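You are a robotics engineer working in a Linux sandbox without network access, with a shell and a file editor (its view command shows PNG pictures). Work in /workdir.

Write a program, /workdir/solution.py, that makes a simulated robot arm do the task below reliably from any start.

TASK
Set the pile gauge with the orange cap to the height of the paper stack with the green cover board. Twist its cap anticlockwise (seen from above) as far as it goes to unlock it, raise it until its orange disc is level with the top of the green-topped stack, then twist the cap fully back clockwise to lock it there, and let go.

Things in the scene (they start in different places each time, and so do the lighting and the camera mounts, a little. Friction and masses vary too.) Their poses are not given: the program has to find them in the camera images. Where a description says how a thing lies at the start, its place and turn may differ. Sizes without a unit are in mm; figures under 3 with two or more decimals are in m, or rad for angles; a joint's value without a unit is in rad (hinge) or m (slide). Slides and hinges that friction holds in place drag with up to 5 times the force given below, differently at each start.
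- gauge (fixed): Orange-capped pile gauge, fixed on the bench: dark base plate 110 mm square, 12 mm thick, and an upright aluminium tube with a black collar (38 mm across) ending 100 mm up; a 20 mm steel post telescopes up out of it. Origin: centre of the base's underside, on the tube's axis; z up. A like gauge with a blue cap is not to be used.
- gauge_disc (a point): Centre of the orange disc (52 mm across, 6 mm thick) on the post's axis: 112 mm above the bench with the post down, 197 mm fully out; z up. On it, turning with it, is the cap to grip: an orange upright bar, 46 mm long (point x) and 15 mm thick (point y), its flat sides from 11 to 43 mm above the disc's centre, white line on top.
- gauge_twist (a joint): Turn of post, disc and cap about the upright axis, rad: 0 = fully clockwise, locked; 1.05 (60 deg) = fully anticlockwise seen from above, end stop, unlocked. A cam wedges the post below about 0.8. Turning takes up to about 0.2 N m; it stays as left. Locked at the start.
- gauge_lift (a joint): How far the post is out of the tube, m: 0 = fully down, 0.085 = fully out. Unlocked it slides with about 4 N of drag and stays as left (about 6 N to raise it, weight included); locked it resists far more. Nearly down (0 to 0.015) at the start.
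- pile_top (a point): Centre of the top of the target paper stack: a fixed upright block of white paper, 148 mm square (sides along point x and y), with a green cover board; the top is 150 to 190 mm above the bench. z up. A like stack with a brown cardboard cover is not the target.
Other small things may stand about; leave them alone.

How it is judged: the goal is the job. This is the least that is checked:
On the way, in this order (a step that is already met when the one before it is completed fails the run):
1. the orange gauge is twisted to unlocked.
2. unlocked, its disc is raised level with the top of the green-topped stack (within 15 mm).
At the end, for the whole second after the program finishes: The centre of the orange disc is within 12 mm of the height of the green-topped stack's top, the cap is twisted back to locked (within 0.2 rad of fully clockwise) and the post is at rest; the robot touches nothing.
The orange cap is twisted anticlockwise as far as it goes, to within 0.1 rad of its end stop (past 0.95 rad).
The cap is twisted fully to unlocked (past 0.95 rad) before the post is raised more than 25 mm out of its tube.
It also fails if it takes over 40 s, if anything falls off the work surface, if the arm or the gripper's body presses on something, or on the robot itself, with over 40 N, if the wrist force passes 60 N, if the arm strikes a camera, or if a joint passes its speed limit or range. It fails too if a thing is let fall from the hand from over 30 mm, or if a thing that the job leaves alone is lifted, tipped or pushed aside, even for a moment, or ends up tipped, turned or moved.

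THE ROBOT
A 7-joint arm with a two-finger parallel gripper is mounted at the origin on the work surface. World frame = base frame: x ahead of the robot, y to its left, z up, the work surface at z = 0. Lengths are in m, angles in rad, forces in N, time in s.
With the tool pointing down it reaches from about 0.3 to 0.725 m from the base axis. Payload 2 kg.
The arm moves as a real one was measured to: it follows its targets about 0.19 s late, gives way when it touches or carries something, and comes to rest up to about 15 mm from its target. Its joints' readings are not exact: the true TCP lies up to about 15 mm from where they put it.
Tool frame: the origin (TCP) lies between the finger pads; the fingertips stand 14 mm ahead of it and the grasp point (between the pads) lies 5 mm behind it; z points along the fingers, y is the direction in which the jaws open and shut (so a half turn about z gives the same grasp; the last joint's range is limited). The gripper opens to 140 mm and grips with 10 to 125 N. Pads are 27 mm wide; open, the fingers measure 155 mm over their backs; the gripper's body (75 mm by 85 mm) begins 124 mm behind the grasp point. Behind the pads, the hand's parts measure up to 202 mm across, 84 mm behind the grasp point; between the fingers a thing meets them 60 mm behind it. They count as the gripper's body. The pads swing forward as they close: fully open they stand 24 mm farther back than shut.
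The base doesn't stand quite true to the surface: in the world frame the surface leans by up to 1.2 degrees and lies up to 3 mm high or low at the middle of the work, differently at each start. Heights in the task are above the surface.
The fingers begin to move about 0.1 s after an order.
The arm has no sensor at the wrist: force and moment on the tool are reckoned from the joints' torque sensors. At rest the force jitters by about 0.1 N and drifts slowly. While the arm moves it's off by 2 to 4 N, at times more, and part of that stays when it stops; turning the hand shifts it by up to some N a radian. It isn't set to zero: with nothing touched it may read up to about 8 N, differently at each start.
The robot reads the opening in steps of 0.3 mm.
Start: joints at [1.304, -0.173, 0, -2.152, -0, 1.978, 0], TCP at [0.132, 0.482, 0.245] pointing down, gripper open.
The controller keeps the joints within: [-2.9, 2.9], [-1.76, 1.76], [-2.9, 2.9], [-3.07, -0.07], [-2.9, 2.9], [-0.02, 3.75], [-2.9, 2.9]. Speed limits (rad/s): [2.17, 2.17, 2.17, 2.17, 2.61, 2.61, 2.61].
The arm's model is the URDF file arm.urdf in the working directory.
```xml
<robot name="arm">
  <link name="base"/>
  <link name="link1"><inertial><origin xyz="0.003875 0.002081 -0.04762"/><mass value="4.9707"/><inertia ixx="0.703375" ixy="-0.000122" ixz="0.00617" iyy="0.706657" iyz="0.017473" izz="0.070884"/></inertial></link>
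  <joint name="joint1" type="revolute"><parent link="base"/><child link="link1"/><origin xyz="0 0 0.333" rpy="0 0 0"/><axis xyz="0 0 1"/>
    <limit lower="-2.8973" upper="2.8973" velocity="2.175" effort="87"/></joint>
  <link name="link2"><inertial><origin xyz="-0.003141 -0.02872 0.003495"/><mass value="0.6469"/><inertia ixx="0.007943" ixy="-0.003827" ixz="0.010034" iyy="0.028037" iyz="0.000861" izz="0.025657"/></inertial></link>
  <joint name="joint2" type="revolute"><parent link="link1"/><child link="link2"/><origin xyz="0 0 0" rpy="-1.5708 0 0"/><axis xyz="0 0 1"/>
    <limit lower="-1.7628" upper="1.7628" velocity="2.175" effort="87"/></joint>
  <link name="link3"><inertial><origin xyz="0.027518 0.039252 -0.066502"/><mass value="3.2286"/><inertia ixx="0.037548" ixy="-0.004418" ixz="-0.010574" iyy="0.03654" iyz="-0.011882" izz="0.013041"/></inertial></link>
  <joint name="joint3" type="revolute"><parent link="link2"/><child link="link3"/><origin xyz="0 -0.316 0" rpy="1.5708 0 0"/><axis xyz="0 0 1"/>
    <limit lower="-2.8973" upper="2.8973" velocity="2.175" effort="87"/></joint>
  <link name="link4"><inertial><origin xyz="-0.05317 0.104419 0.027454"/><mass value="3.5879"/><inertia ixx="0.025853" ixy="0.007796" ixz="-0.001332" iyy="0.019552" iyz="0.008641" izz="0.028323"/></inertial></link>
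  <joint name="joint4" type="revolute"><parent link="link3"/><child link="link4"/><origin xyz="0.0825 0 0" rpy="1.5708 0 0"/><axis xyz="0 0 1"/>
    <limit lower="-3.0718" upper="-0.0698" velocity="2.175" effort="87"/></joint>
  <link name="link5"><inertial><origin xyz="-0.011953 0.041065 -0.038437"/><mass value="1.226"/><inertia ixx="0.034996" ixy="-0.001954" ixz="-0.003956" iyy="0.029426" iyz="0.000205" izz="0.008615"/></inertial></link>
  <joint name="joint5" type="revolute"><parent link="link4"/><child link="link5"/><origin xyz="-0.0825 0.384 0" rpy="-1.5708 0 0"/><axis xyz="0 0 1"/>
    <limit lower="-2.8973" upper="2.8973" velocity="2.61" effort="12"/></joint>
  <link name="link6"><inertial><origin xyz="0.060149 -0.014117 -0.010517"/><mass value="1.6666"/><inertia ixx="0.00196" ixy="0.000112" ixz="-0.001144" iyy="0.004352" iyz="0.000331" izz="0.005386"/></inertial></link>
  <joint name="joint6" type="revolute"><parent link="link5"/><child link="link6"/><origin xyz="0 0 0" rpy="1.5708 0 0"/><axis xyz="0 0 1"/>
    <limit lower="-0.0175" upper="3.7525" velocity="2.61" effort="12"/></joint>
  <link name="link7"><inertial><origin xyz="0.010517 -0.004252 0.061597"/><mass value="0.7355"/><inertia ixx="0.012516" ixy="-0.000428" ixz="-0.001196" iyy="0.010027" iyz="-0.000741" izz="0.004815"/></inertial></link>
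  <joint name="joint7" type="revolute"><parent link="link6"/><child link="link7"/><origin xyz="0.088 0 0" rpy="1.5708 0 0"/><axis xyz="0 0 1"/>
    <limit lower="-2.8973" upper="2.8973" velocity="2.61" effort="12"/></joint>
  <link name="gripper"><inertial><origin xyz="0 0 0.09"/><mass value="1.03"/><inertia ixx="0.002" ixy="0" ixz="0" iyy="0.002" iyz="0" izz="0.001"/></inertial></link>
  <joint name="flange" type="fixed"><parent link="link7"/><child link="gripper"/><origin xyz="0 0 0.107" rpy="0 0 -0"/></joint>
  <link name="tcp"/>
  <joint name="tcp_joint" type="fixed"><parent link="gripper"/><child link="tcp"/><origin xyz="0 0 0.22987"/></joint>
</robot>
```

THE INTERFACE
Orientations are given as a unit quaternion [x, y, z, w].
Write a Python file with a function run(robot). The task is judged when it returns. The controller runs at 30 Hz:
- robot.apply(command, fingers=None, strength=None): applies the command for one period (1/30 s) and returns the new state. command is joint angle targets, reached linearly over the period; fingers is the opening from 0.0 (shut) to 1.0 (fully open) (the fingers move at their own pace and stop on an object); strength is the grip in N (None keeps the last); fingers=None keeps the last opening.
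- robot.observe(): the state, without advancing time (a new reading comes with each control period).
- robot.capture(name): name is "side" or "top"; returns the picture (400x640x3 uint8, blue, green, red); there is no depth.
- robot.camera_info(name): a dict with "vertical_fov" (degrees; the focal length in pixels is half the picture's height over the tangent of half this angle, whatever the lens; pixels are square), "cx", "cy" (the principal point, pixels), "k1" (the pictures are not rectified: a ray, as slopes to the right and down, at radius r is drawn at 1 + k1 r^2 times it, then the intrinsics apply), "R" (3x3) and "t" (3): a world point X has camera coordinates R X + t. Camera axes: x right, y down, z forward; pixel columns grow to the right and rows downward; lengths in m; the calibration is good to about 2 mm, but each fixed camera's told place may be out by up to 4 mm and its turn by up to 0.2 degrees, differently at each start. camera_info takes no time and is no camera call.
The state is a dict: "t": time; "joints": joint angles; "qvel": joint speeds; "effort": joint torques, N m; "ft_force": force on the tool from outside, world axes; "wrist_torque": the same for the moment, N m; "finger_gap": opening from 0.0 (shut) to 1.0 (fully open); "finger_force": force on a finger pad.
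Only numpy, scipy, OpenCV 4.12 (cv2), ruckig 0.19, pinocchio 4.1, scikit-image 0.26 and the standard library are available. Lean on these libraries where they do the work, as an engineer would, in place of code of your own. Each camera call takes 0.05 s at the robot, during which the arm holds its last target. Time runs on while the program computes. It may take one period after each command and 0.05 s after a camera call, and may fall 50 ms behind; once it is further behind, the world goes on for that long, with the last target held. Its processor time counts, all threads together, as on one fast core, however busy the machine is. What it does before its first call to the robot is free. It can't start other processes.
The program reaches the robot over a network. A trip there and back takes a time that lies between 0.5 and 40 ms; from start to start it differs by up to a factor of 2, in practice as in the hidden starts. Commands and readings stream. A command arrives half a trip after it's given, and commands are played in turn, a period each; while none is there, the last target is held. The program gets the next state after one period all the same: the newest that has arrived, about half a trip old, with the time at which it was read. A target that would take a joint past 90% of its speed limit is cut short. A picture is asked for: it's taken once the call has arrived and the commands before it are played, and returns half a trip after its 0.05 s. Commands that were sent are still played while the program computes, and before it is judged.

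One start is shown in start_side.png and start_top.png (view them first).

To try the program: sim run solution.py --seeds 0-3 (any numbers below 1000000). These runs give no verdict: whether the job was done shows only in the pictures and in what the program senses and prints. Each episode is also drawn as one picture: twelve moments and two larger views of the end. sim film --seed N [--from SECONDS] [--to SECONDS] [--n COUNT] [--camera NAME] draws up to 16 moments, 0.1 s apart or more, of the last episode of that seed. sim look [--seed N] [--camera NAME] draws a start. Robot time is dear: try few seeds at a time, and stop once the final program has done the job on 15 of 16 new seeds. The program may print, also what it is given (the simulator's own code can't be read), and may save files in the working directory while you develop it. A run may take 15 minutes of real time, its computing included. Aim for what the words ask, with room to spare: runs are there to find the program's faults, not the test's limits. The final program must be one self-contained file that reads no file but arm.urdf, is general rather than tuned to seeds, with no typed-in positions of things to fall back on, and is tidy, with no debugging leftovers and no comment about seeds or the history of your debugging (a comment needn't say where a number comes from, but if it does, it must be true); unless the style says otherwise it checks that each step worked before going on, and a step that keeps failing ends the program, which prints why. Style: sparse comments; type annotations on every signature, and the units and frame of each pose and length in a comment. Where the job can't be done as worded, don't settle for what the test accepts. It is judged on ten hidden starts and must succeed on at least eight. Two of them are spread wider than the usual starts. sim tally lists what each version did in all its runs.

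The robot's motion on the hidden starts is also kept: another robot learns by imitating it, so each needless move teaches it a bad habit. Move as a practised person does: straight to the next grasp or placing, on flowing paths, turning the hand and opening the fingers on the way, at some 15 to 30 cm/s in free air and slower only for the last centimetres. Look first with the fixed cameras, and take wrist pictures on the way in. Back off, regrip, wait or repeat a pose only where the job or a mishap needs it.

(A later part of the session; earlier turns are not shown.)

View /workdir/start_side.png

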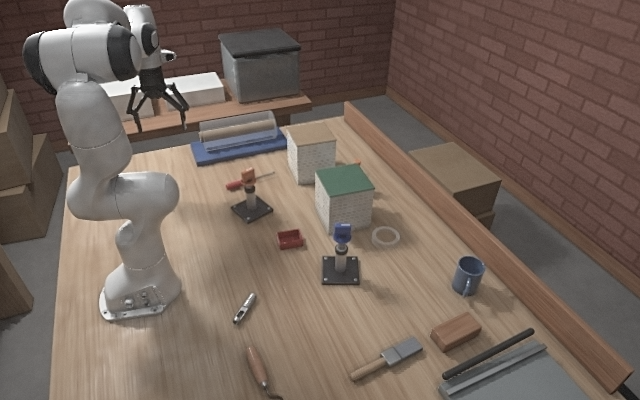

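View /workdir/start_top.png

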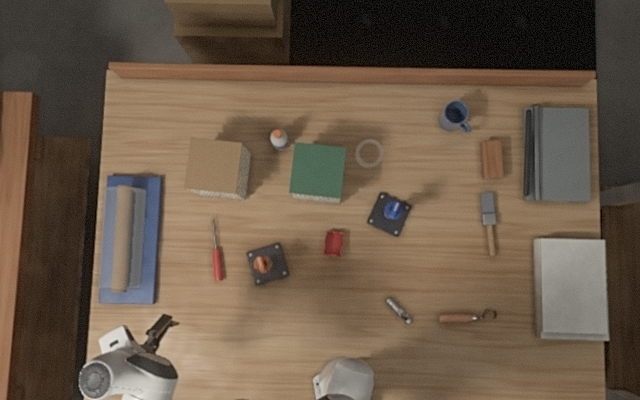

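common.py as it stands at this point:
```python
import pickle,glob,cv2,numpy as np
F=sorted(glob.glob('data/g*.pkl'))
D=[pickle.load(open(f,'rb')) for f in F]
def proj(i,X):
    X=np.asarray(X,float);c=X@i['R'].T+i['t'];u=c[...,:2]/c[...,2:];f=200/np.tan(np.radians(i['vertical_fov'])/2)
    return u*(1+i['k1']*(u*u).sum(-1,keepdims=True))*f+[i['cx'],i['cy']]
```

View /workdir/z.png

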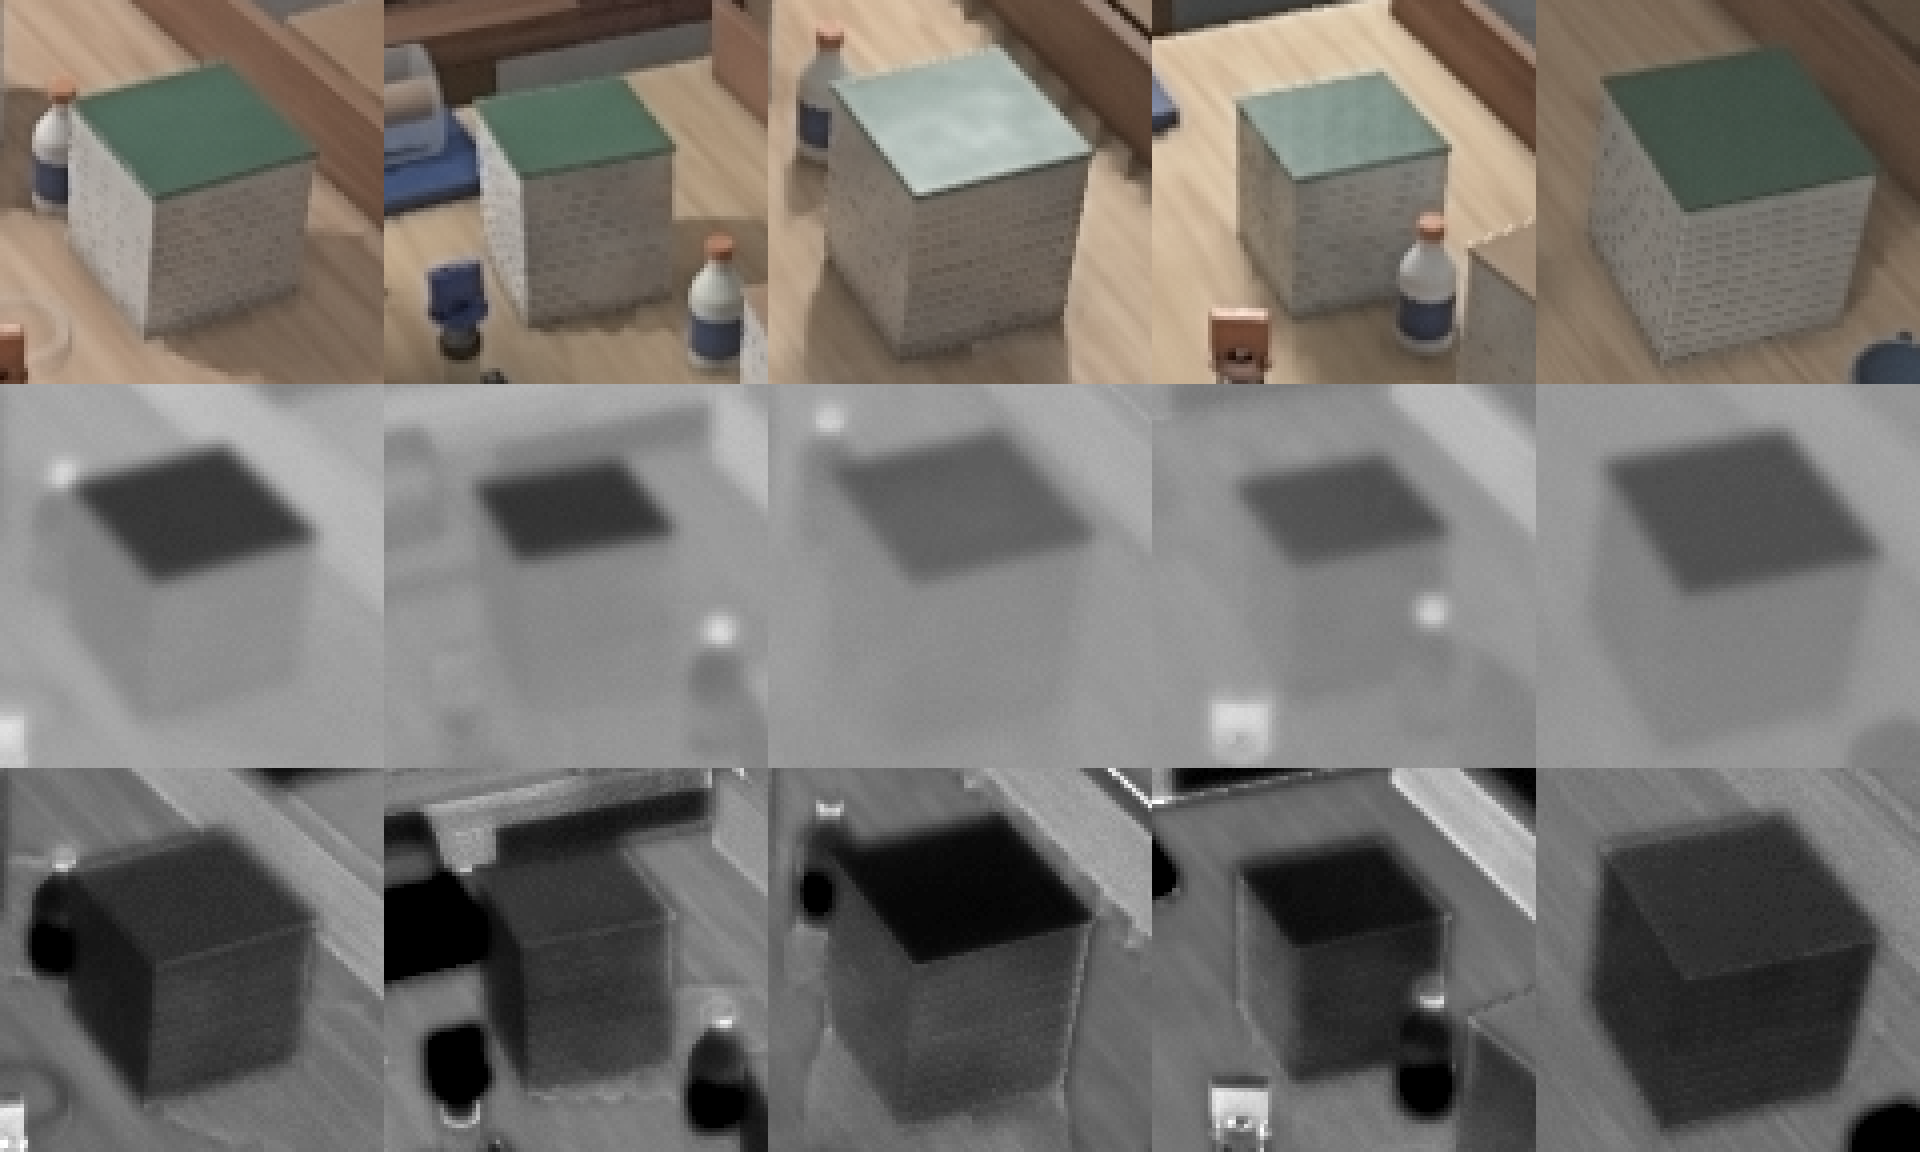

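```bash
cd /workdir; cat > vision.py <<'E'
from __future__ import annotations

from dataclasses import dataclass
from typing import Any, NamedTuple

import cv2
import numpy as np
from scipy.ndimage import gaussian_filter1d, map_coordinates
from scipy.optimize import least_squares
from scipy.spatial.transform import Rotation

Array = np.ndarray

# Sizes of the things, m. Heights are above the bench unless said otherwise.
PLATE_HALF, PLATE_THICK = 0.055, 0.012
DISC_RADIUS, DISC_THICK, DISC_DOWN = 0.026, 0.006, 0.112
BAR_HALF_LENGTH, BAR_HALF_THICK = 0.023, 0.0075
BAR_TOP = 0.043  # above the disc's centre
STACK_HALF, COVER_THICK = 0.074, 0.003
POST_TRAVEL = 0.085

LUMA, RED, BLUE = np.eye(3)  # channels of a YCrCb picture
PLATE, CAP, FOOT, COVER = range(4)  # rigid bodies of the scene model
UP = np.array([0.0, 0.0, 1.0])


class Failure(Exception):
    """A step did not work; the message says why."""


def rot_z(angle: float) -> Array:
    c, s = np.cos(angle), np.sin(angle)
    return np.array([[c, -s, 0.0], [s, c, 0.0], [0.0, 0.0, 1.0]])


class View:
    """A fixed camera's calibration and picture."""

    def __init__(self, info: dict[str, Any], pictures: list[Array]) -> None:
        mean = np.mean(pictures, axis=0, dtype=np.float32)
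        self.image = cv2.cvtColor(mean / 255, cv2.COLOR_BGR2YCrCb) * 255
        self.rot, self.shift = np.asarray(info["R"]), np.asarray(info["t"])
        self.eye = -self.rot.T @ self.shift  # m, world
        self.focal = mean.shape[0] / 2 / np.tan(np.radians(info["vertical_fov"]) / 2)
        self.centre, self.k1 = np.array([info["cx"], info["cy"]]), info["k1"]

    def project(self, points: Array, error: Array = np.zeros(6)) -> Array:
        """Pixels of points (m, world); error is the mount's shift (m) and turn (rad), camera frame."""
        local = points @ self.rot.T + self.shift
        local = local + error[:3] + np.cross(error[3:], local)
        slope = local[..., :2] / local[..., 2:]
        return self.centre + self.focal * slope * (1 + self.k1 * (slope**2).sum(-1, keepdims=True))

    def locate(self, pixels: Array, height: float) -> Array:
        """Points (m, world) at world z = height (m) that are drawn at the pixels."""
        drawn = slope = (pixels - self.centre) / self.focal
        for _ in range(4):
            slope = drawn / (1 + self.k1 * (slope**2).sum(-1, keepdims=True))
        ray = np.concatenate([slope, np.ones_like(slope[..., :1])], axis=-1) @ self.rot
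        return self.eye + ray * (height - self.eye[2]) / ray[..., 2:]

    def sample(self, pixels: Array) -> Array:
        grid = pixels.reshape(-1, pixels.shape[-2], 2).astype(np.float32)
        values = cv2.remap(self.image, grid, None, cv2.INTER_CUBIC, borderMode=cv2.BORDER_REPLICATE)
        return values.reshape(*pixels.shape[:-1], 3)


@dataclass
class Scene:
    gauge: Array  # m, world: centre of the plate's underside
    normal: Array  # unit vector, world: the bench's normal and the post's axis
    yaw: float  # rad, about the normal from world x: the bar's long side, locked
    lift: float  # m: how far the post is out
    stack: Array  # m, world: centre of the stack's underside
    stack_height: float  # m above the bench

    @property
    def disc(self) -> Array:
        """Centre of the disc, m, world."""
        return self.gauge + (DISC_DOWN + self.lift) * self.normal


class Edge(NamedTuple):
    """A short piece of a body's outline."""

    body: int
    point: Array  # m, body frame
    span: Array  # m, body frame: from the point to the piece's end
    outward: Array  # unit vector, body frame
    rise: Array  # mix of channels that grows outward
    sigma: float  # pixels


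# The scene's parameters (m, rad; places in the world frame) and the spread allowed about the first guess.
BENCH, GAUGE, STACK, MOUNTS = slice(0, 3), slice(3, 7), slice(7, 11), slice(11, 23)
SPREAD = np.array([0.004, 0.010, 0.010]  # bench: z under the gauge, slopes along x and y
                  + [1.0, 1.0, 1.0, 0.015]  # gauge: x, y, yaw, lift
                  + [1.0, 1.0, 1.0, 1.0]  # stack: x, y, yaw, height
                  + 2 * ([0.0025] * 3 + [0.002] * 3))  # top and side mounts: shift, turn


def body_poses(params: Array) -> tuple[Array, Array]:
    """Rotations and origins (m, world) of PLATE, CAP, FOOT and COVER."""
    level, slope_x, slope_y = params[BENCH]
    gauge_x, gauge_y, gauge_yaw, lift = params[GAUGE]
    stack_x, stack_y, stack_yaw, height = params[STACK]
    lean = np.array([[1.0, 0.0, -slope_x], [0.0, 1.0, -slope_y], [slope_x, slope_y, 1.0]])
    gauge = np.array([gauge_x, gauge_y, level])
    stack = np.array([stack_x, stack_y, level + slope_x * (stack_x - gauge_x) + slope_y * (stack_y - gauge_y)])
    gauge_rot, stack_rot = lean @ rot_z(gauge_yaw), lean @ rot_z(stack_yaw)
    return (np.array([gauge_rot, gauge_rot, stack_rot, stack_rot]),
            np.array([gauge, gauge + (DISC_DOWN + lift) * lean[:, 2], stack, stack + height * lean[:, 2]]))


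def box_rim(half_x: float, half_y: float, pieces: int) -> list[tuple[Array, Array, Array]]:
    """Point, span (m, body frame) and outward direction of the pieces of a rectangle's sides."""
    rim = []
    for side in range(4):
        outward, along = rot_z(side * np.pi / 2).T[:2]
        depth, width = (half_x, half_y) if side % 2 == 0 else (half_y, half_x)
        for share in (np.arange(pieces) + 0.5) / pieces * 2 - 1:
            rim.append((depth * outward + 0.8 * share * width * along, 0.8 * width / pieces * along, outward))
    return rim


def round_rim(radius: float, pieces: int) -> list[tuple[Array, Array, Array]]:
    """As box_rim, for a circle of the radius (m)."""
    axes = [rot_z(2 * np.pi * i / pieces).T for i in range(pieces)]
    return [(radius * out, 0.1 * radius * along, out) for out, along, _ in axes]


def outline(params: Array, view: View, from_above: bool) -> list[Edge]:
    """The pieces of outline that the view should show."""
    rots, origins = body_poses(params)
    eyes = np.einsum("bji,bj->bi", rots, view.eye - origins)  # m, body frames
    edges = []

    def add(body: int, rim: list, near_z: float | None, far_z: float | None, rise: Array, sigma: float) -> None:
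        """near_z, far_z: height (m, body frame) of the edge on sides that face the camera, and on the rest."""
        for point, span, outward in rim:
            z = near_z if (eyes[body] - point) @ outward > 0 else far_z
            if z is not None:
                edges.append(Edge(body, point + z * UP, span, outward, rise, sigma))

    add(COVER, box_rim(STACK_HALF, STACK_HALF, 4), -COVER_THICK, 0.0, RED, 0.3)
    plate, disc = box_rim(PLATE_HALF, PLATE_HALF, 4), round_rim(DISC_RADIUS, 20)
    if from_above:
        add(PLATE, plate, 0.0, PLATE_THICK, RED - BLUE, 0.4)
        add(CAP, disc, -DISC_THICK / 2, DISC_THICK / 2, -RED, 0.4)
    else:
        bar = box_rim(BAR_HALF_LENGTH, BAR_HALF_THICK, 3)
        long_sides = [piece for piece in bar if abs(piece[2][1]) > 0.5]
        add(PLATE, plate, 0.0, PLATE_THICK, RED - BLUE, 0.4)
        add(CAP, disc, -DISC_THICK / 2, None, -RED, 0.5)
        add(CAP, long_sides, None, BAR_TOP, -RED, 0.7)
        add(CAP, long_sides, BAR_TOP, None, -0.3 * LUMA, 0.4)
        add(FOOT, box_rim(STACK_HALF, STACK_HALF, 4), 0.0, None, RED - BLUE, 0.6)
    return edges


class Sighting:
    """Where one view shows the pieces of outline, searched for within reach (pixels) of the model."""

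    def __init__(self, params: Array, view: View, index: int, reach: float) -> None:
        self.view, self.index = view, index
        edges = Edge(*map(np.array, zip(*outline(params, view, from_above=index == 0))))
        self.body, self.point = edges.body, edges.point
        middle = self.pixels(params, self.point)
        span = self.pixels(params, self.point + edges.span) - middle
        outward = self.pixels(params, self.point + 0.001 * edges.outward) - middle
        normal = span[:, ::-1] * [1, -1] / np.linalg.norm(span, axis=1, keepdims=True)
        self.normal = normal * np.sign((normal * outward).sum(1, keepdims=True))

        step = 0.1
        offsets = np.arange(-reach - 2, reach + 2 + step / 2, step)
        line = middle[:, None] + np.linspace(-1, 1, 7)[:, None] * span[:, None]
        strips = view.sample(line[:, :, None] + offsets[:, None] * self.normal[:, None, None])
        profile = np.einsum("eoc,ec->eo", strips.mean(1), edges.rise)
        within = np.abs(offsets) <= reach
        slope = gaussian_filter1d(profile, 0.6 / step, order=1)[:, within] / step
        peak = slope.argmax(1)
        self.found = middle + offsets[within][peak, None] * self.normal
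        inside = (peak > 0) & (peak < within.sum() - 1)
        self.weight = inside * np.clip(slope.max(1) / 3.0, 0.0, 1.0) / edges.sigma

    def pixels(self, params: Array, points: Array) -> Array:
        rots, origins = body_poses(params)
        world = np.einsum("eij,ej->ei", rots[self.body], points) + origins[self.body]
        return self.view.project(world, params[MOUNTS].reshape(2, 6)[self.index])

    def misses(self, params: Array) -> Array:
        """Distance from each piece of the model to its edge in the picture, pixels."""
        return ((self.found - self.pixels(params, self.point)) * self.normal).sum(1)


def guess_gauge(top: View) -> Array:
    """x, y (m, world), yaw (rad) and lift (m) of the orange disc on its grey plate."""
    scale = top.focal / (top.eye[2] - DISC_DOWN)  # pixels per m
    radius = np.hypot(*np.mgrid[-16:17, -16:17]) / scale
    disc, ring = radius < 0.8 * DISC_RADIUS, (radius > 1.2 * DISC_RADIUS) & (radius < 1.6 * DISC_RADIUS)
    contrast = cv2.filter2D(top.image, -1, (disc / disc.sum() - ring / ring.sum()).astype(np.float32))
    score = np.minimum(contrast @ RED, -1.5 * contrast @ BLUE)
    row, column = np.unravel_index(score.argmax(), score.shape)
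    if score[row, column] < 8:
        raise Failure("the orange gauge is not in the top picture")
    centre = top.locate(np.array([column, row], float), DISC_DOWN + 0.008)

    # The plate's corners give the yaw up to a quarter turn; the bar's streaks choose the quarter.
    angles = np.linspace(0, 2 * np.pi, 120, endpoint=False)
    circle = np.stack([np.cos(angles), np.sin(angles), 0 * angles], axis=1)
    around = centre * [1, 1, 0] + PLATE_THICK * UP + 1.18 * PLATE_HALF * circle
    woodiness = top.sample(top.project(around)) @ (RED - BLUE)
    yaw = np.angle(woodiness @ np.exp(4j * angles)) / 4
    steps = np.linspace(-0.016, 0.016, 13)
    grid = np.stack([*np.meshgrid(steps, steps, indexing="ij"), np.full((13, 13), BAR_TOP / 2)], axis=-1)
    patch = top.sample(top.project(centre + grid @ rot_z(yaw).T)) @ LUMA
    along, across = (np.square(np.diff(patch, axis=axis)).sum() for axis in (0, 1))
    DBG.update(score=score[row,column],ratio=across/along)
    return np.array([*centre[:2], yaw if along < across else yaw + np.pi / 2, 0.008])


def guess_stack(top: View, side: View) -> Array:
    """x, y (m, world), yaw (rad) and height (m) of the green cover."""
    redness = cv2.GaussianBlur(top.image[..., 1], (0, 0), 1.0)
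    green = (redness < 126) & (top.image[..., 2] < 131)
    contours, _ = cv2.findContours(green.astype(np.uint8), cv2.RETR_EXTERNAL, cv2.CHAIN_APPROX_NONE)
    best, guess = np.inf, None
    grid = np.array([[x, y, 0.0] for x in np.linspace(-1, 1, 9) for y in np.linspace(-1, 1, 9)]) * STACK_HALF
    for contour in contours:
        if cv2.contourArea(contour) < 500:
            continue
        for height in np.arange(0.13, 0.21, 0.004):
            rim = top.locate(contour[:, 0].astype(float), height)[:, :2]
            centre, sides, degrees = cv2.minAreaRect(rim.astype(np.float32))
            if np.abs(np.array(sides) - 2 * STACK_HALF).max() > 0.03:
                continue
            cover = np.array([*centre, height]) + grid @ rot_z(np.radians(degrees)).T
            score = (side.sample(side.project(cover)) @ RED).mean()
            if score < best:
                best, guess = score, np.array([*centre, np.radians(degrees), height])
    if guess is None:
        raise Failure("the green cover is not in the top picture")
    return guess


def fit_scene(top: View, side: View) -> Scene:
    """Fit bench, gauge, stack and the cameras' mount errors to the outlines in both views."""
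    params = guess = np.concatenate([np.zeros(3), guess_gauge(top), guess_stack(top, side), np.zeros(12)])

    def residuals(scaled: Array, sightings: list[Sighting]) -> Array:
        misses = np.concatenate([s.weight * s.misses(guess + scaled * SPREAD) for s in sightings])
        return np.concatenate([np.sign(misses) * np.sqrt(2 * np.log1p(misses**2 / 2)), scaled])

    for reach in (5.0, 3.0, 2.0):
        sightings = [Sighting(params, view, index, reach) for index, view in enumerate((top, side))]
        fit = least_squares(residuals, (params - guess) / SPREAD, args=(sightings,), x_scale="jac",
                            ftol=1e-3, max_nfev=12)
        params = guess + fit.x * SPREAD
    DBG.update(params=params,guess=guess,s=sightings,cov=np.linalg.inv(fit.jac.T@fit.jac)*np.outer(SPREAD,SPREAD))
    for sighting in sightings:
        matched = (sighting.weight > 0) & (np.abs(sighting.misses(params)) < 1.0)
        if min(matched[sighting.body == body].mean() for body in (PLATE, CAP, COVER)) < 0.4:
            raise Failure("the gauge or the stack does not match the pictures")
    rots, origins = body_poses(params)
    return Scene(origins[PLATE], rots[PLATE, :, 2] / np.linalg.norm(rots[PLATE, :, 2]), params[GAUGE][2],
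                 params[GAUGE][3], origins[FOOT], params[STACK][3])
DBG={}
E
cat > tv.py <<'E'
from common import *
import vision as V,time,sys
np.set_printoptions(precision=1,suppress=True,linewidth=200)
o=[];R={}
for k,d in enumerate(D):
    t=time.process_time()
    top=V.View(d['top_info'],d['top'][:1]);side=V.View(d['side_info'],d['side'][:1])
    try: s=V.fit_scene(top,side)
    except V.Failure as e: print(k,e);continue
    t=time.process_time()-t;p=V.DBG['params'];C=V.DBG['cov'];g=V.DBG['guess']
    print(k,'%.2fs'%t,'sc %.0f r %.1f'%(V.DBG['score'],V.DBG['ratio']),'z %.1f'%(p[0]*1e3),np.degrees(p[1:3]),p[3:5]*1e3,'yaw %.1f (%.1f) lift %.1f h %.1f (%.0f)'%(np.degrees(p[5]),np.degrees(g[5]),p[6]*1e3,p[10]*1e3,g[10]*1e3),'sd %.1f'%(1e3*np.sqrt(C[6,6]+C[10,10]-2*C[6,10])),p[11:]*1e3)
    row=[]
    for S in V.DBG['s']:
        m=S.misses(p)
        for b in range(4):
            if (S.body==b).any(): R.setdefault((S.index,b),[]).append(np.where(S.weight>0,m,np.nan)[S.body==b])
        for bs in ((0,1),(2,3)):
            sel=np.isin(S.body,bs);px=S.pixels(p,S.point)[sel];c=((px.max(0)+px.min(0))/2).astype(int)
            r=40 if bs[0]==0 else 48;Z=384/(2*r)
            im=cv2.resize(d[('top','side')[S.index]][0][c[1]-r:c[1]+r,c[0]-r:c[0]+r],(384,384),interpolation=cv2.INTER_CUBIC)
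            for a,b,w in zip(px,S.found[sel],S.weight[sel]):
                cv2.circle(im,tuple(((a-c+r+.5)*Z).astype(int)),2,(0,255,255),-1)
                if w>0:cv2.circle(im,tuple(((b-c+r+.5)*Z).astype(int)),1,(255,0,0),-1)
            row.append(im)
    o.append(np.hstack(row))
for k,v in R.items(): v=np.concatenate(v);print(k,'%.2f %.2f'%(np.nanmedian(v),1.48*np.nanmedian(abs(v-np.nanmedian(v)))),np.isnan(v).mean())
cv2.imwrite('z.png',np.vstack([o[int(i)] for i in sys.argv[1:]]))
E
OMP_NUM_THREADS=1 OPENBLAS_NUM_THREADS=1 python tv.py 0 4 5 10
```

View /workdir/z.png

```text
0 0.31s sc 24 r 10.3 z 2.3 [0.1 0.2] [ 484.2 -102.5] yaw -17.9 (-18.1) lift 10.5 h 154.5 (142) sd 1.5 [-0.4 -0.5 -3.5  0.6  0.1 -0.3  0.1  2.3  1.4 -1.4  0.1  0.4]
1 0.27s sc 24 r 10.5 z 0.9 [-0.2 -0.2] [ 438.  -148.2] yaw 30.6 (30.6) lift 5.9 h 176.4 (162) sd 2.1 [ 0.7  0.7 -3.9 -0.7 -0.3  0.3  0.8  2.1  2.9 -2.9  0.6 -0.3]
2 0.27s sc 25 r 10.5 z 1.3 [0.2 0.6] [ 404.8 -127.4] yaw -14.7 (-15.0) lift 7.8 h 162.8 (158) sd 1.7 [-0.3 -0.5 -2.1  0.3  0.2 -0.6 -0.1  1.6  0.7 -0.3  0.3  0.4]
3 0.27s sc 21 r 7.2 z 3.1 [-0.6 -0.3] [475.  135.9] yaw -29.0 (-28.5) lift 14.2 h 171.7 (158) sd 1.9 [ 1.   0.2 -3.2 -0.2  0.   0.1  0.1  0.8  2.1 -1.9  0.2 -0.1]
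4 0.32s sc 23 r 7.2 z 1.9 [ 0.6 -0.1] [ 404.1 -156. ] yaw 5.9 (5.2) lift 6.4 h 172.5 (170) sd 1.9 [ 0.3  0.3 -2.7  0.3  0.8 -0.8  0.3  1.3  1.6 -0.8  0.6  0.7]
5 0.29s sc 22 r 8.8 z 5.5 [0.3 0.6] [477.9  59.7] yaw -27.7 (-28.3) lift 10.0 h 158.8 (158) sd 2.0 [-0.3  0.2 -3.2 -0.2 -0.7 -0.4  0.6  0.8  0.7 -0.5  0.9  0.2]
6 0.28s sc 25 r 8.9 z 1.9 [-0.2  0.1] [444.6 116.7] yaw 19.7 (19.3) lift 9.5 h 162.1 (146) sd 1.4 [-1.  -0.3 -1.6  0.3 -0.6 -1.1  0.3  1.3 -0.3 -0.5  0.8  1. ]
7 0.26s sc 16 r 6.0 z 5.3 [-0.6  0.1] [492.4  72.2] yaw -21.0 (-21.1) lift 16.2 h 181.4 (174) sd 1.6 [ 1.  -0.  -3.1  0.3  0.8 -0.4 -0.1  0.2  1.5 -0.6 -0.2  0.8]
8 0.26s sc 25 r 9.2 z 2.9 [-0.5 -0.6] [ 542.1 -233.4] yaw 19.1 (19.3) lift 8.3 h 155.8 (134) sd 2.3 [ 0.9 -1.4 -3.4  0.8  0.9  1.9 -1.3  1.6  1.8 -2.  -2.2 -1.6]
9 0.20s sc 24 r 7.6 z 2.7 [0.3 0.5] [ 423.5 -185.1] yaw -19.0 (-19.3) lift 13.2 h 165.2 (158) sd 1.6 [-0.7 -1.6 -1.7  1.2 -0.3 -1.4 -0.9  1.4 -0.5 -0.2  0.3  0.7]
10 0.17s sc 23 r 8.9 z 6.6 [-0.4  0.4] [516.4  75.5] yaw -24.1 (-23.2) lift 12.4 h 165.1 (162) sd 1.7 [ 0.7  0.3 -3.4 -1.  -0.5  0.4  0.3 -0.1  1.2 -0.7  0.5 -0.7]
11 0.19s sc 24 r 9.5 z 4.6 [ 0.7 -0.1] [ 450.2 -114.4] yaw -21.9 (-22.3) lift 14.9 h 173.9 (166) sd 1.6 [-0.6 -0.7 -3.7  0.9 -0.4 -1.   0.   2.   0.7 -1.5  0.9  0.5]
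12 0.20s sc 25 r 7.2 z 1.6 [ 0.9 -0.5] [ 399.3 -283.5] yaw 13.1 (13.2) lift 2.3 h 158.2 (154) sd 1.5 [ 0.1  1.8 -3.  -1.   1.3 -0.5  1.9  1.1  2.1 -0.3  1.5  0.7]
13 0.17s sc 20 r 9.6 z 2.8 [-0.7  0.1] [ 416.9 -155. ] yaw -16.4 (-16.6) lift -0.8 h 183.9 (166) sd 1.6 [-1.3 -1.5 -2.7  1.8 -0.3 -2.  -0.6  2.4 -0.2 -1.3  0.2  2.2]
14 0.18s sc 27 r 9.9 z 1.9 [ 0.3 -0.2] [454.8 101.9] yaw -18.1 (-16.7) lift 13.0 h 173.8 (162) sd 1.4 [-1.4 -0.8 -1.4  0.8 -0.7 -0.8  0.   1.5 -0.7 -0.6  0.5  0.6]
15 0.20s sc 23 r 9.7 z 0.4 [-0.1  1.1] [474.4 122.5] yaw -31.4 (-30.8) lift 5.1 h 186.2 (178) sd 1.5 [ 0.6  0.1 -2.1 -0.2 -0.8 -0.4  0.   1.1  1.8 -1.5  0.6  0.1]
(0, 0) -0.18 0.23 0.0
(0, 1) -0.01 0.22 0.0
(0, 3) 0.30 0.19 0.0
(1, 0) -0.38 0.34 0.05078125
(1, 1) -0.19 0.42 0.072
(1, 2) 0.10 0.51 0.109375
(1, 3) 0.18 0.22 0.0
```

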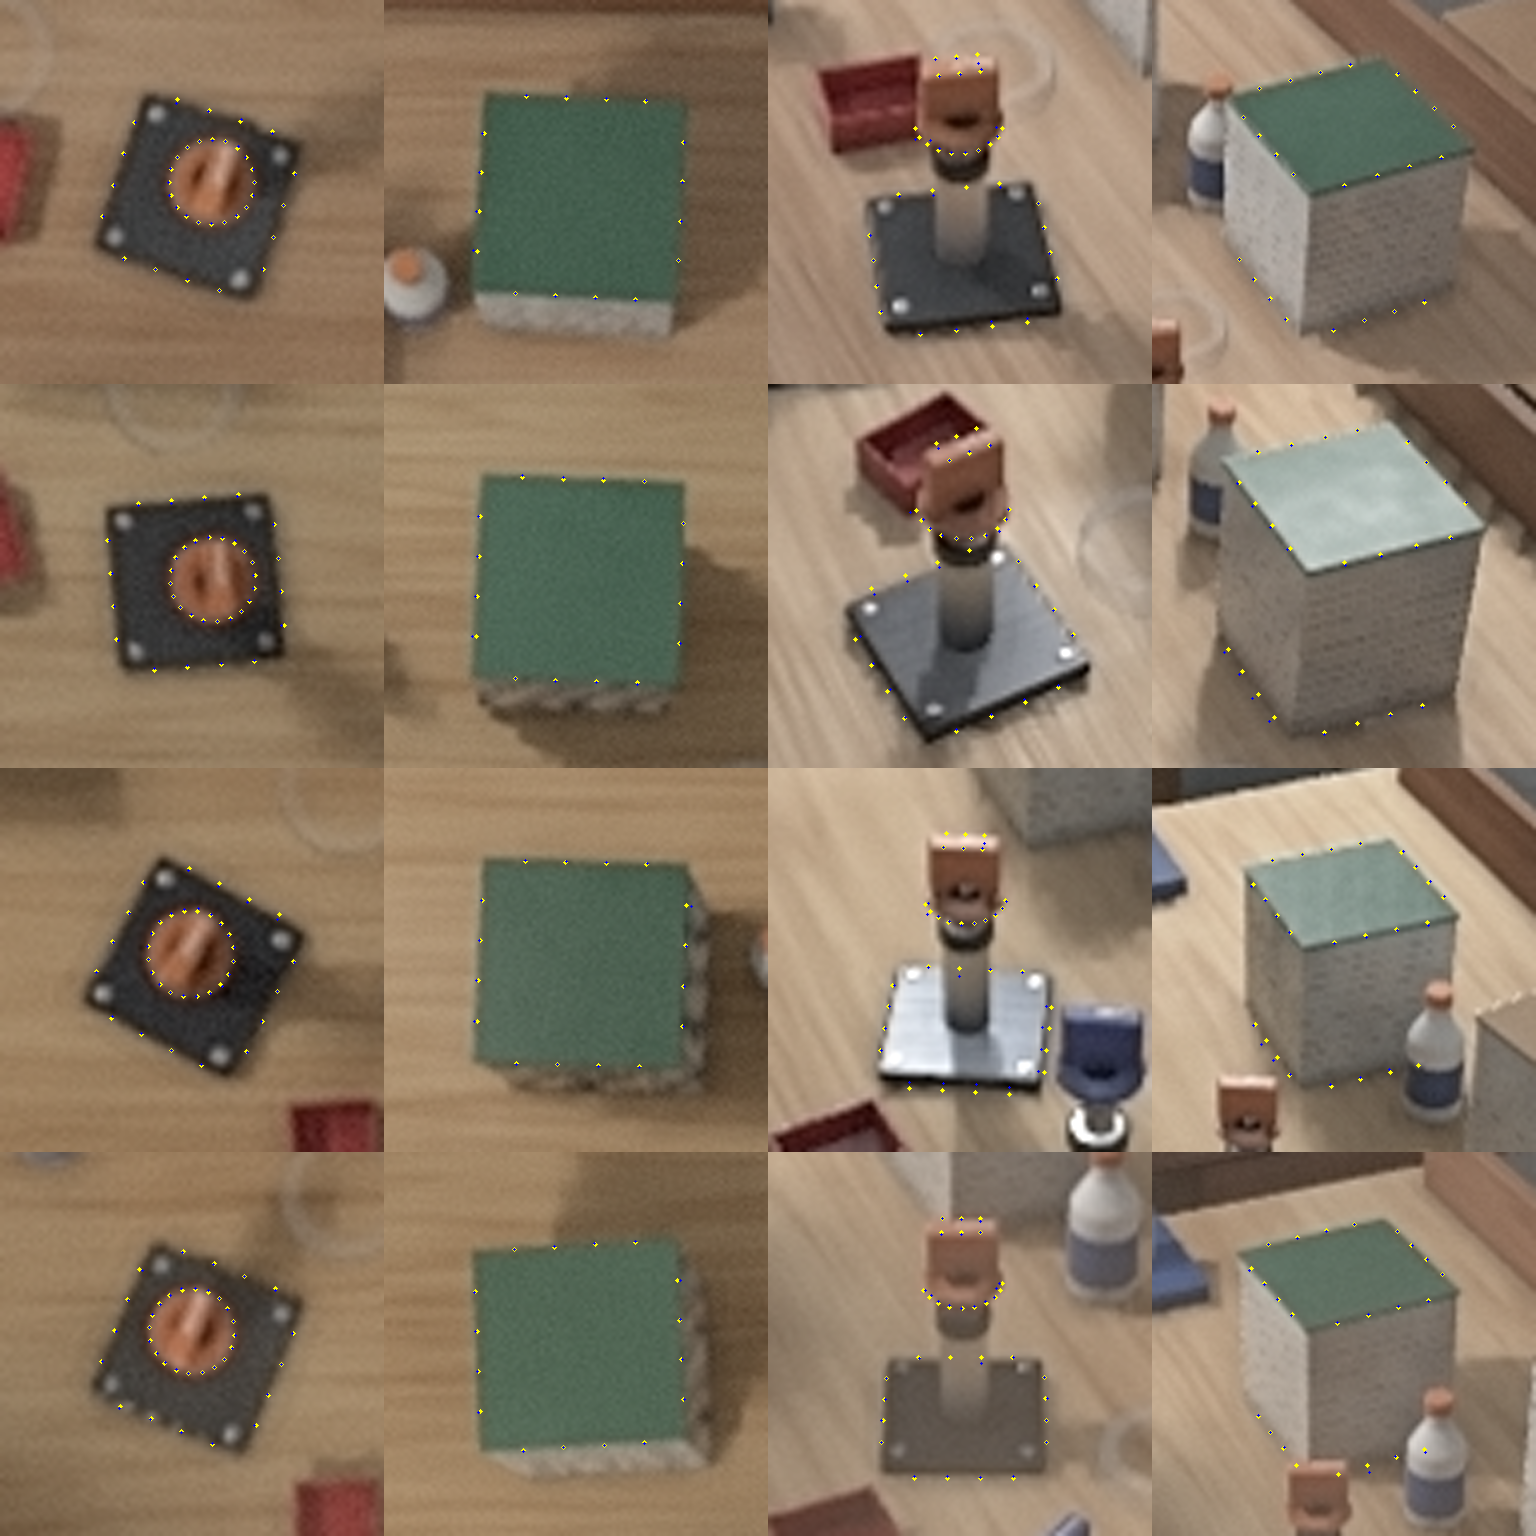

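```bash
cd /workdir; python - <<'E'
s=open('vision.py').read()
s=s.replace("STACK_HALF, COVER_THICK = 0.074, 0.003","STACK_HALF, COVER_HALF, COVER_THICK = 0.074, 0.075, 0.003")
s=s.replace("add(COVER, box_rim(STACK_HALF, STACK_HALF, 4)","add(COVER, box_rim(COVER_HALF, COVER_HALF, 4)")
s=s.replace("""        add(PLATE, plate, 0.0, PLATE_THICK, RED - BLUE, 0.4)
        add(CAP, disc, -DISC_THICK / 2, None""","""        add(PLATE, plate, None, PLATE_THICK, RED - BLUE, 0.4)
        add(PLATE, plate, 0.0, None, 0.3 * LUMA, 0.4)
        add(CAP, disc, -DISC_THICK / 2, None""")
s=s.replace("""    grid = np.array([[x, y, 0.0] for x in np.linspace(-1, 1, 9) for y in np.linspace(-1, 1, 9)]) * STACK_HALF
""","""    square = np.array([point for point, _, _ in box_rim(COVER_HALF, COVER_HALF, 6)])
""")
s=s.replace("""            cover = np.array([*centre, height]) + grid @ rot_z(np.radians(degrees)).T
            score = (side.sample(side.project(cover)) @ RED).mean()
""","""            rims = np.array([*centre, height]) + np.array([0.9 * square, 1.1 * square]) @ rot_z(np.radians(degrees)).T
            inner, outer = np.minimum(side.sample(side.project(rims)) @ RED, 132).mean(1)
            score = inner - outer
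""")
open('vision.py','w').write(s)
s=open('tv.py').read()
s=s.replace("o=[];R={}","o=[];R={};P=[]").replace("    row=[]","    row=[];P.append(p)")+"print(np.mean(P,0)*1e3,np.std(P,0)*1e3,sep='\\n')\n"
open('tv.py','w').write(s)
E
export OMP_NUM_THREADS=1 OPENBLAS_NUM_THREADS=1; python tv.py 0 4 5 10; for o in -0.5 0.5; do sed -i "s/np.array(\[info\[\"cx\"\], info\[\"cy\"\]\])[^,]*,/np.array([info[\"cx\"], info[\"cy\"]])+$o,/" vision.py; python tv.py 0 | tail -2; done;  sed -i 's/\]\])+0.5,/]]),/' vision.py; grep -n '"cx"' vision.py
```

```text
0 0.15s sc 24 r 10.3 z -0.8 [-0.1  0.1] [ 484.7 -102.7] yaw -17.9 (-18.1) lift 11.4 h 155.5 (146) sd 1.4 [ 0.  -0.4 -1.4  0.2  0.2  0.1 -0.2  1.4  1.  -0.9 -0.3 -0.1]
1 0.14s sc 24 r 10.5 z -3.3 [-0.5 -0.3] [ 437.5 -148.9] yaw 30.7 (30.6) lift 7.7 h 177.1 (162) sd 2.1 [ 0.3  0.9 -1.  -0.7 -0.   0.2  0.8  1.3  1.9 -1.6  0.4  0.1]
2 0.12s sc 25 r 10.5 z -0.7 [-0.   0.4] [ 404.2 -128.4] yaw -14.4 (-15.0) lift 7.1 h 162.8 (162) sd 1.6 [-0.2 -0.6  0.6  0.3 -0.  -0.4 -0.5  0.1 -0.5  0.5 -0.1  0.1]
3 0.13s sc 21 r 7.2 z -0.1 [-0.7 -0.4] [475.6 137.5] yaw -28.9 (-28.5) lift 14.1 h 171.9 (162) sd 1.9 [ 1.4  0.5 -1.4 -0.4  0.7  0.1  0.   0.1  2.1 -1.4 -0.   0. ]
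4 0.12s sc 23 r 7.2 z -0.9 [ 0.6 -0.3] [ 405.2 -156.2] yaw 6.0 (5.2) lift 8.1 h 173.1 (170) sd 1.8 [ 0.6  0.4 -1.5 -0.2  0.9 -0.   0.2  1.   1.7 -0.6  0.3 -0.2]
5 0.13s sc 22 r 8.8 z 4.0 [0.1 0.4] [479.   59.1] yaw -27.8 (-28.3) lift 8.7 h 158.1 (162) sd 1.8 [-0.4  0.5 -1.3 -0.8 -0.9  0.5  0.7 -0.2 -0.2  0.1  0.5 -0.6]
6 0.13s sc 25 r 8.9 z 0.3 [-0.4 -0.1] [444.8 117.7] yaw 19.6 (19.3) lift 9.1 h 161.5 (154) sd 1.4 [-0.5  0.  -0.7  0.1 -0.3 -0.9  0.3  0.7 -0.  -0.5  0.6  0.9]
7 0.13s sc 16 r 6.0 z 3.5 [-0.8 -0.1] [493.4  73.7] yaw -21.0 (-21.1) lift 14.7 h 181.6 (182) sd 1.6 [ 1.9  0.4 -2.1 -0.1  1.3 -0.2 -0.2 -0.6  2.  -0.5 -0.4  0.6]
8 0.13s sc 25 r 9.2 z -1.0 [-0.7 -0.8] [ 541.7 -234.1] yaw 19.0 (19.3) lift 9.8 h 157.0 (142) sd 2.3 [ 0.9 -1.4 -0.6  0.8  1.2  1.7 -1.6  0.8  0.8 -0.9 -2.5 -1.3]
9 0.15s sc 24 r 7.6 z -0.6 [0.1 0.4] [ 423.8 -185.7] yaw -18.7 (-19.3) lift 13.6 h 165.9 (162) sd 1.6 [-0.2 -1.4  1.1  1.  -0.4 -0.8 -1.3  0.  -1.1  0.5 -0.2  0.2]
10 0.13s sc 23 r 8.9 z 3.7 [-0.6  0.2] [517.5  76.9] yaw -24.2 (-23.2) lift 11.2 h 165.0 (166) sd 1.7 [ 1.3  0.6 -1.5 -1.4  0.1  0.7  0.2 -1.   1.1 -0.1  0.2 -0.9]
11 0.13s sc 24 r 9.5 z 2.8 [ 0.6 -0.3] [ 450.2 -115.3] yaw -21.8 (-22.3) lift 15.1 h 173.9 (174) sd 1.5 [-0.3 -0.8 -1.7  0.8 -0.7 -1.1 -0.4  0.9 -0.  -1.   1.   0.3]
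12 0.14s sc 25 r 7.2 z -1.2 [ 0.7 -0.6] [ 399.1 -284.4] yaw 13.2 (13.2) lift 2.7 h 158.4 (158) sd 1.5 [ 0.6  1.9 -0.6 -1.1  1.2 -0.3  1.5 -0.2  1.6  0.3  1.2  0.5]
13 0.13s sc 20 r 9.6 z 1.7 [-0.9 -0.1] [ 416.  -157.1] yaw -16.4 (-16.6) lift 0.2 h 184.6 (170) sd 1.4 [-1.5 -1.5 -0.5  2.1 -1.  -1.4 -0.7  1.2 -1.5 -1.  -0.4  1.9]
14 0.13s sc 27 r 9.9 z 0.6 [ 0.1 -0.4] [455. 101.] yaw -18.2 (-16.7) lift 13.7 h 173.7 (170) sd 1.4 [-1.2 -0.5 -0.2  0.6 -1.  -0.   0.1  0.8 -1.  -0.8  0.1  0. ]
15 0.14s sc 23 r 9.7 z 0.4 [-0.3  0.8] [475.1 123.7] yaw -31.2 (-30.8) lift 3.2 h 186.0 (186) sd 1.5 [ 1.4  0.4 -2.2 -0.5 -0.4 -0.1  0.   0.7  2.5 -1.7  0.5 -0.1]
(0, 0) -0.17 0.19 0.0
(0, 1) 0.00 0.26 0.0
(0, 3) 0.11 0.14 0.0
(1, 0) -0.24 0.26 0.05078125
(1, 1) -0.18 0.43 0.07569721115537849
(1, 2) 0.05 0.42 0.1171875
(1, 3) 0.03 0.17 0.0
[   0.5   -3.1   -1.1  456.4  -51.4 -165.8    9.4  701.5  125.8 1205.2  169.1    0.3   -0.1   -0.9    0.     0.    -0.1   -0.1    0.4    0.7   -0.6    0.1    0.1]
[  2.    8.9   7.2  40.5 139.8 338.4   4.4  44.1 196.8 575.    9.7   0.9   0.9   0.9   0.9   0.8   0.7   0.7   0.7   1.2   0.7   0.8   0.7]
[   0.4   -3.3   -2.2  456.1  -53.3 -166.     9.3  701.3  123.9 1204.8  168.8    0.2    0.4   -1.1   -0.4   -0.1   -0.2    0.4    0.5    0.9   -0.7    0.5    0.1]
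[  2.    9.1   7.1  40.5 139.7 338.7   4.4  44.1 196.7 575.2   9.7   0.9   0.9   0.9   0.9   0.8   0.7   0.7   0.7   1.2   0.7   0.8   0.7]
[   0.6   -2.8    0.   456.7  -49.6 -165.3    9.4  701.7  127.6 1205.2  169.4    0.3   -0.5   -0.7    0.5    0.1   -0.1   -0.5    0.3    0.4   -0.5   -0.3    0.1]
[  2.1   8.9   7.2  40.5 139.9 338.9   4.3  44.1 196.9 575.    9.7   1.    0.9   0.9   0.9   0.8   0.8   0.7   0.7   1.3   0.7   0.8   0.7]
45:        self.centre, self.k1 = np.array([info["cx"], info["cy"]]), info["k1"]
```

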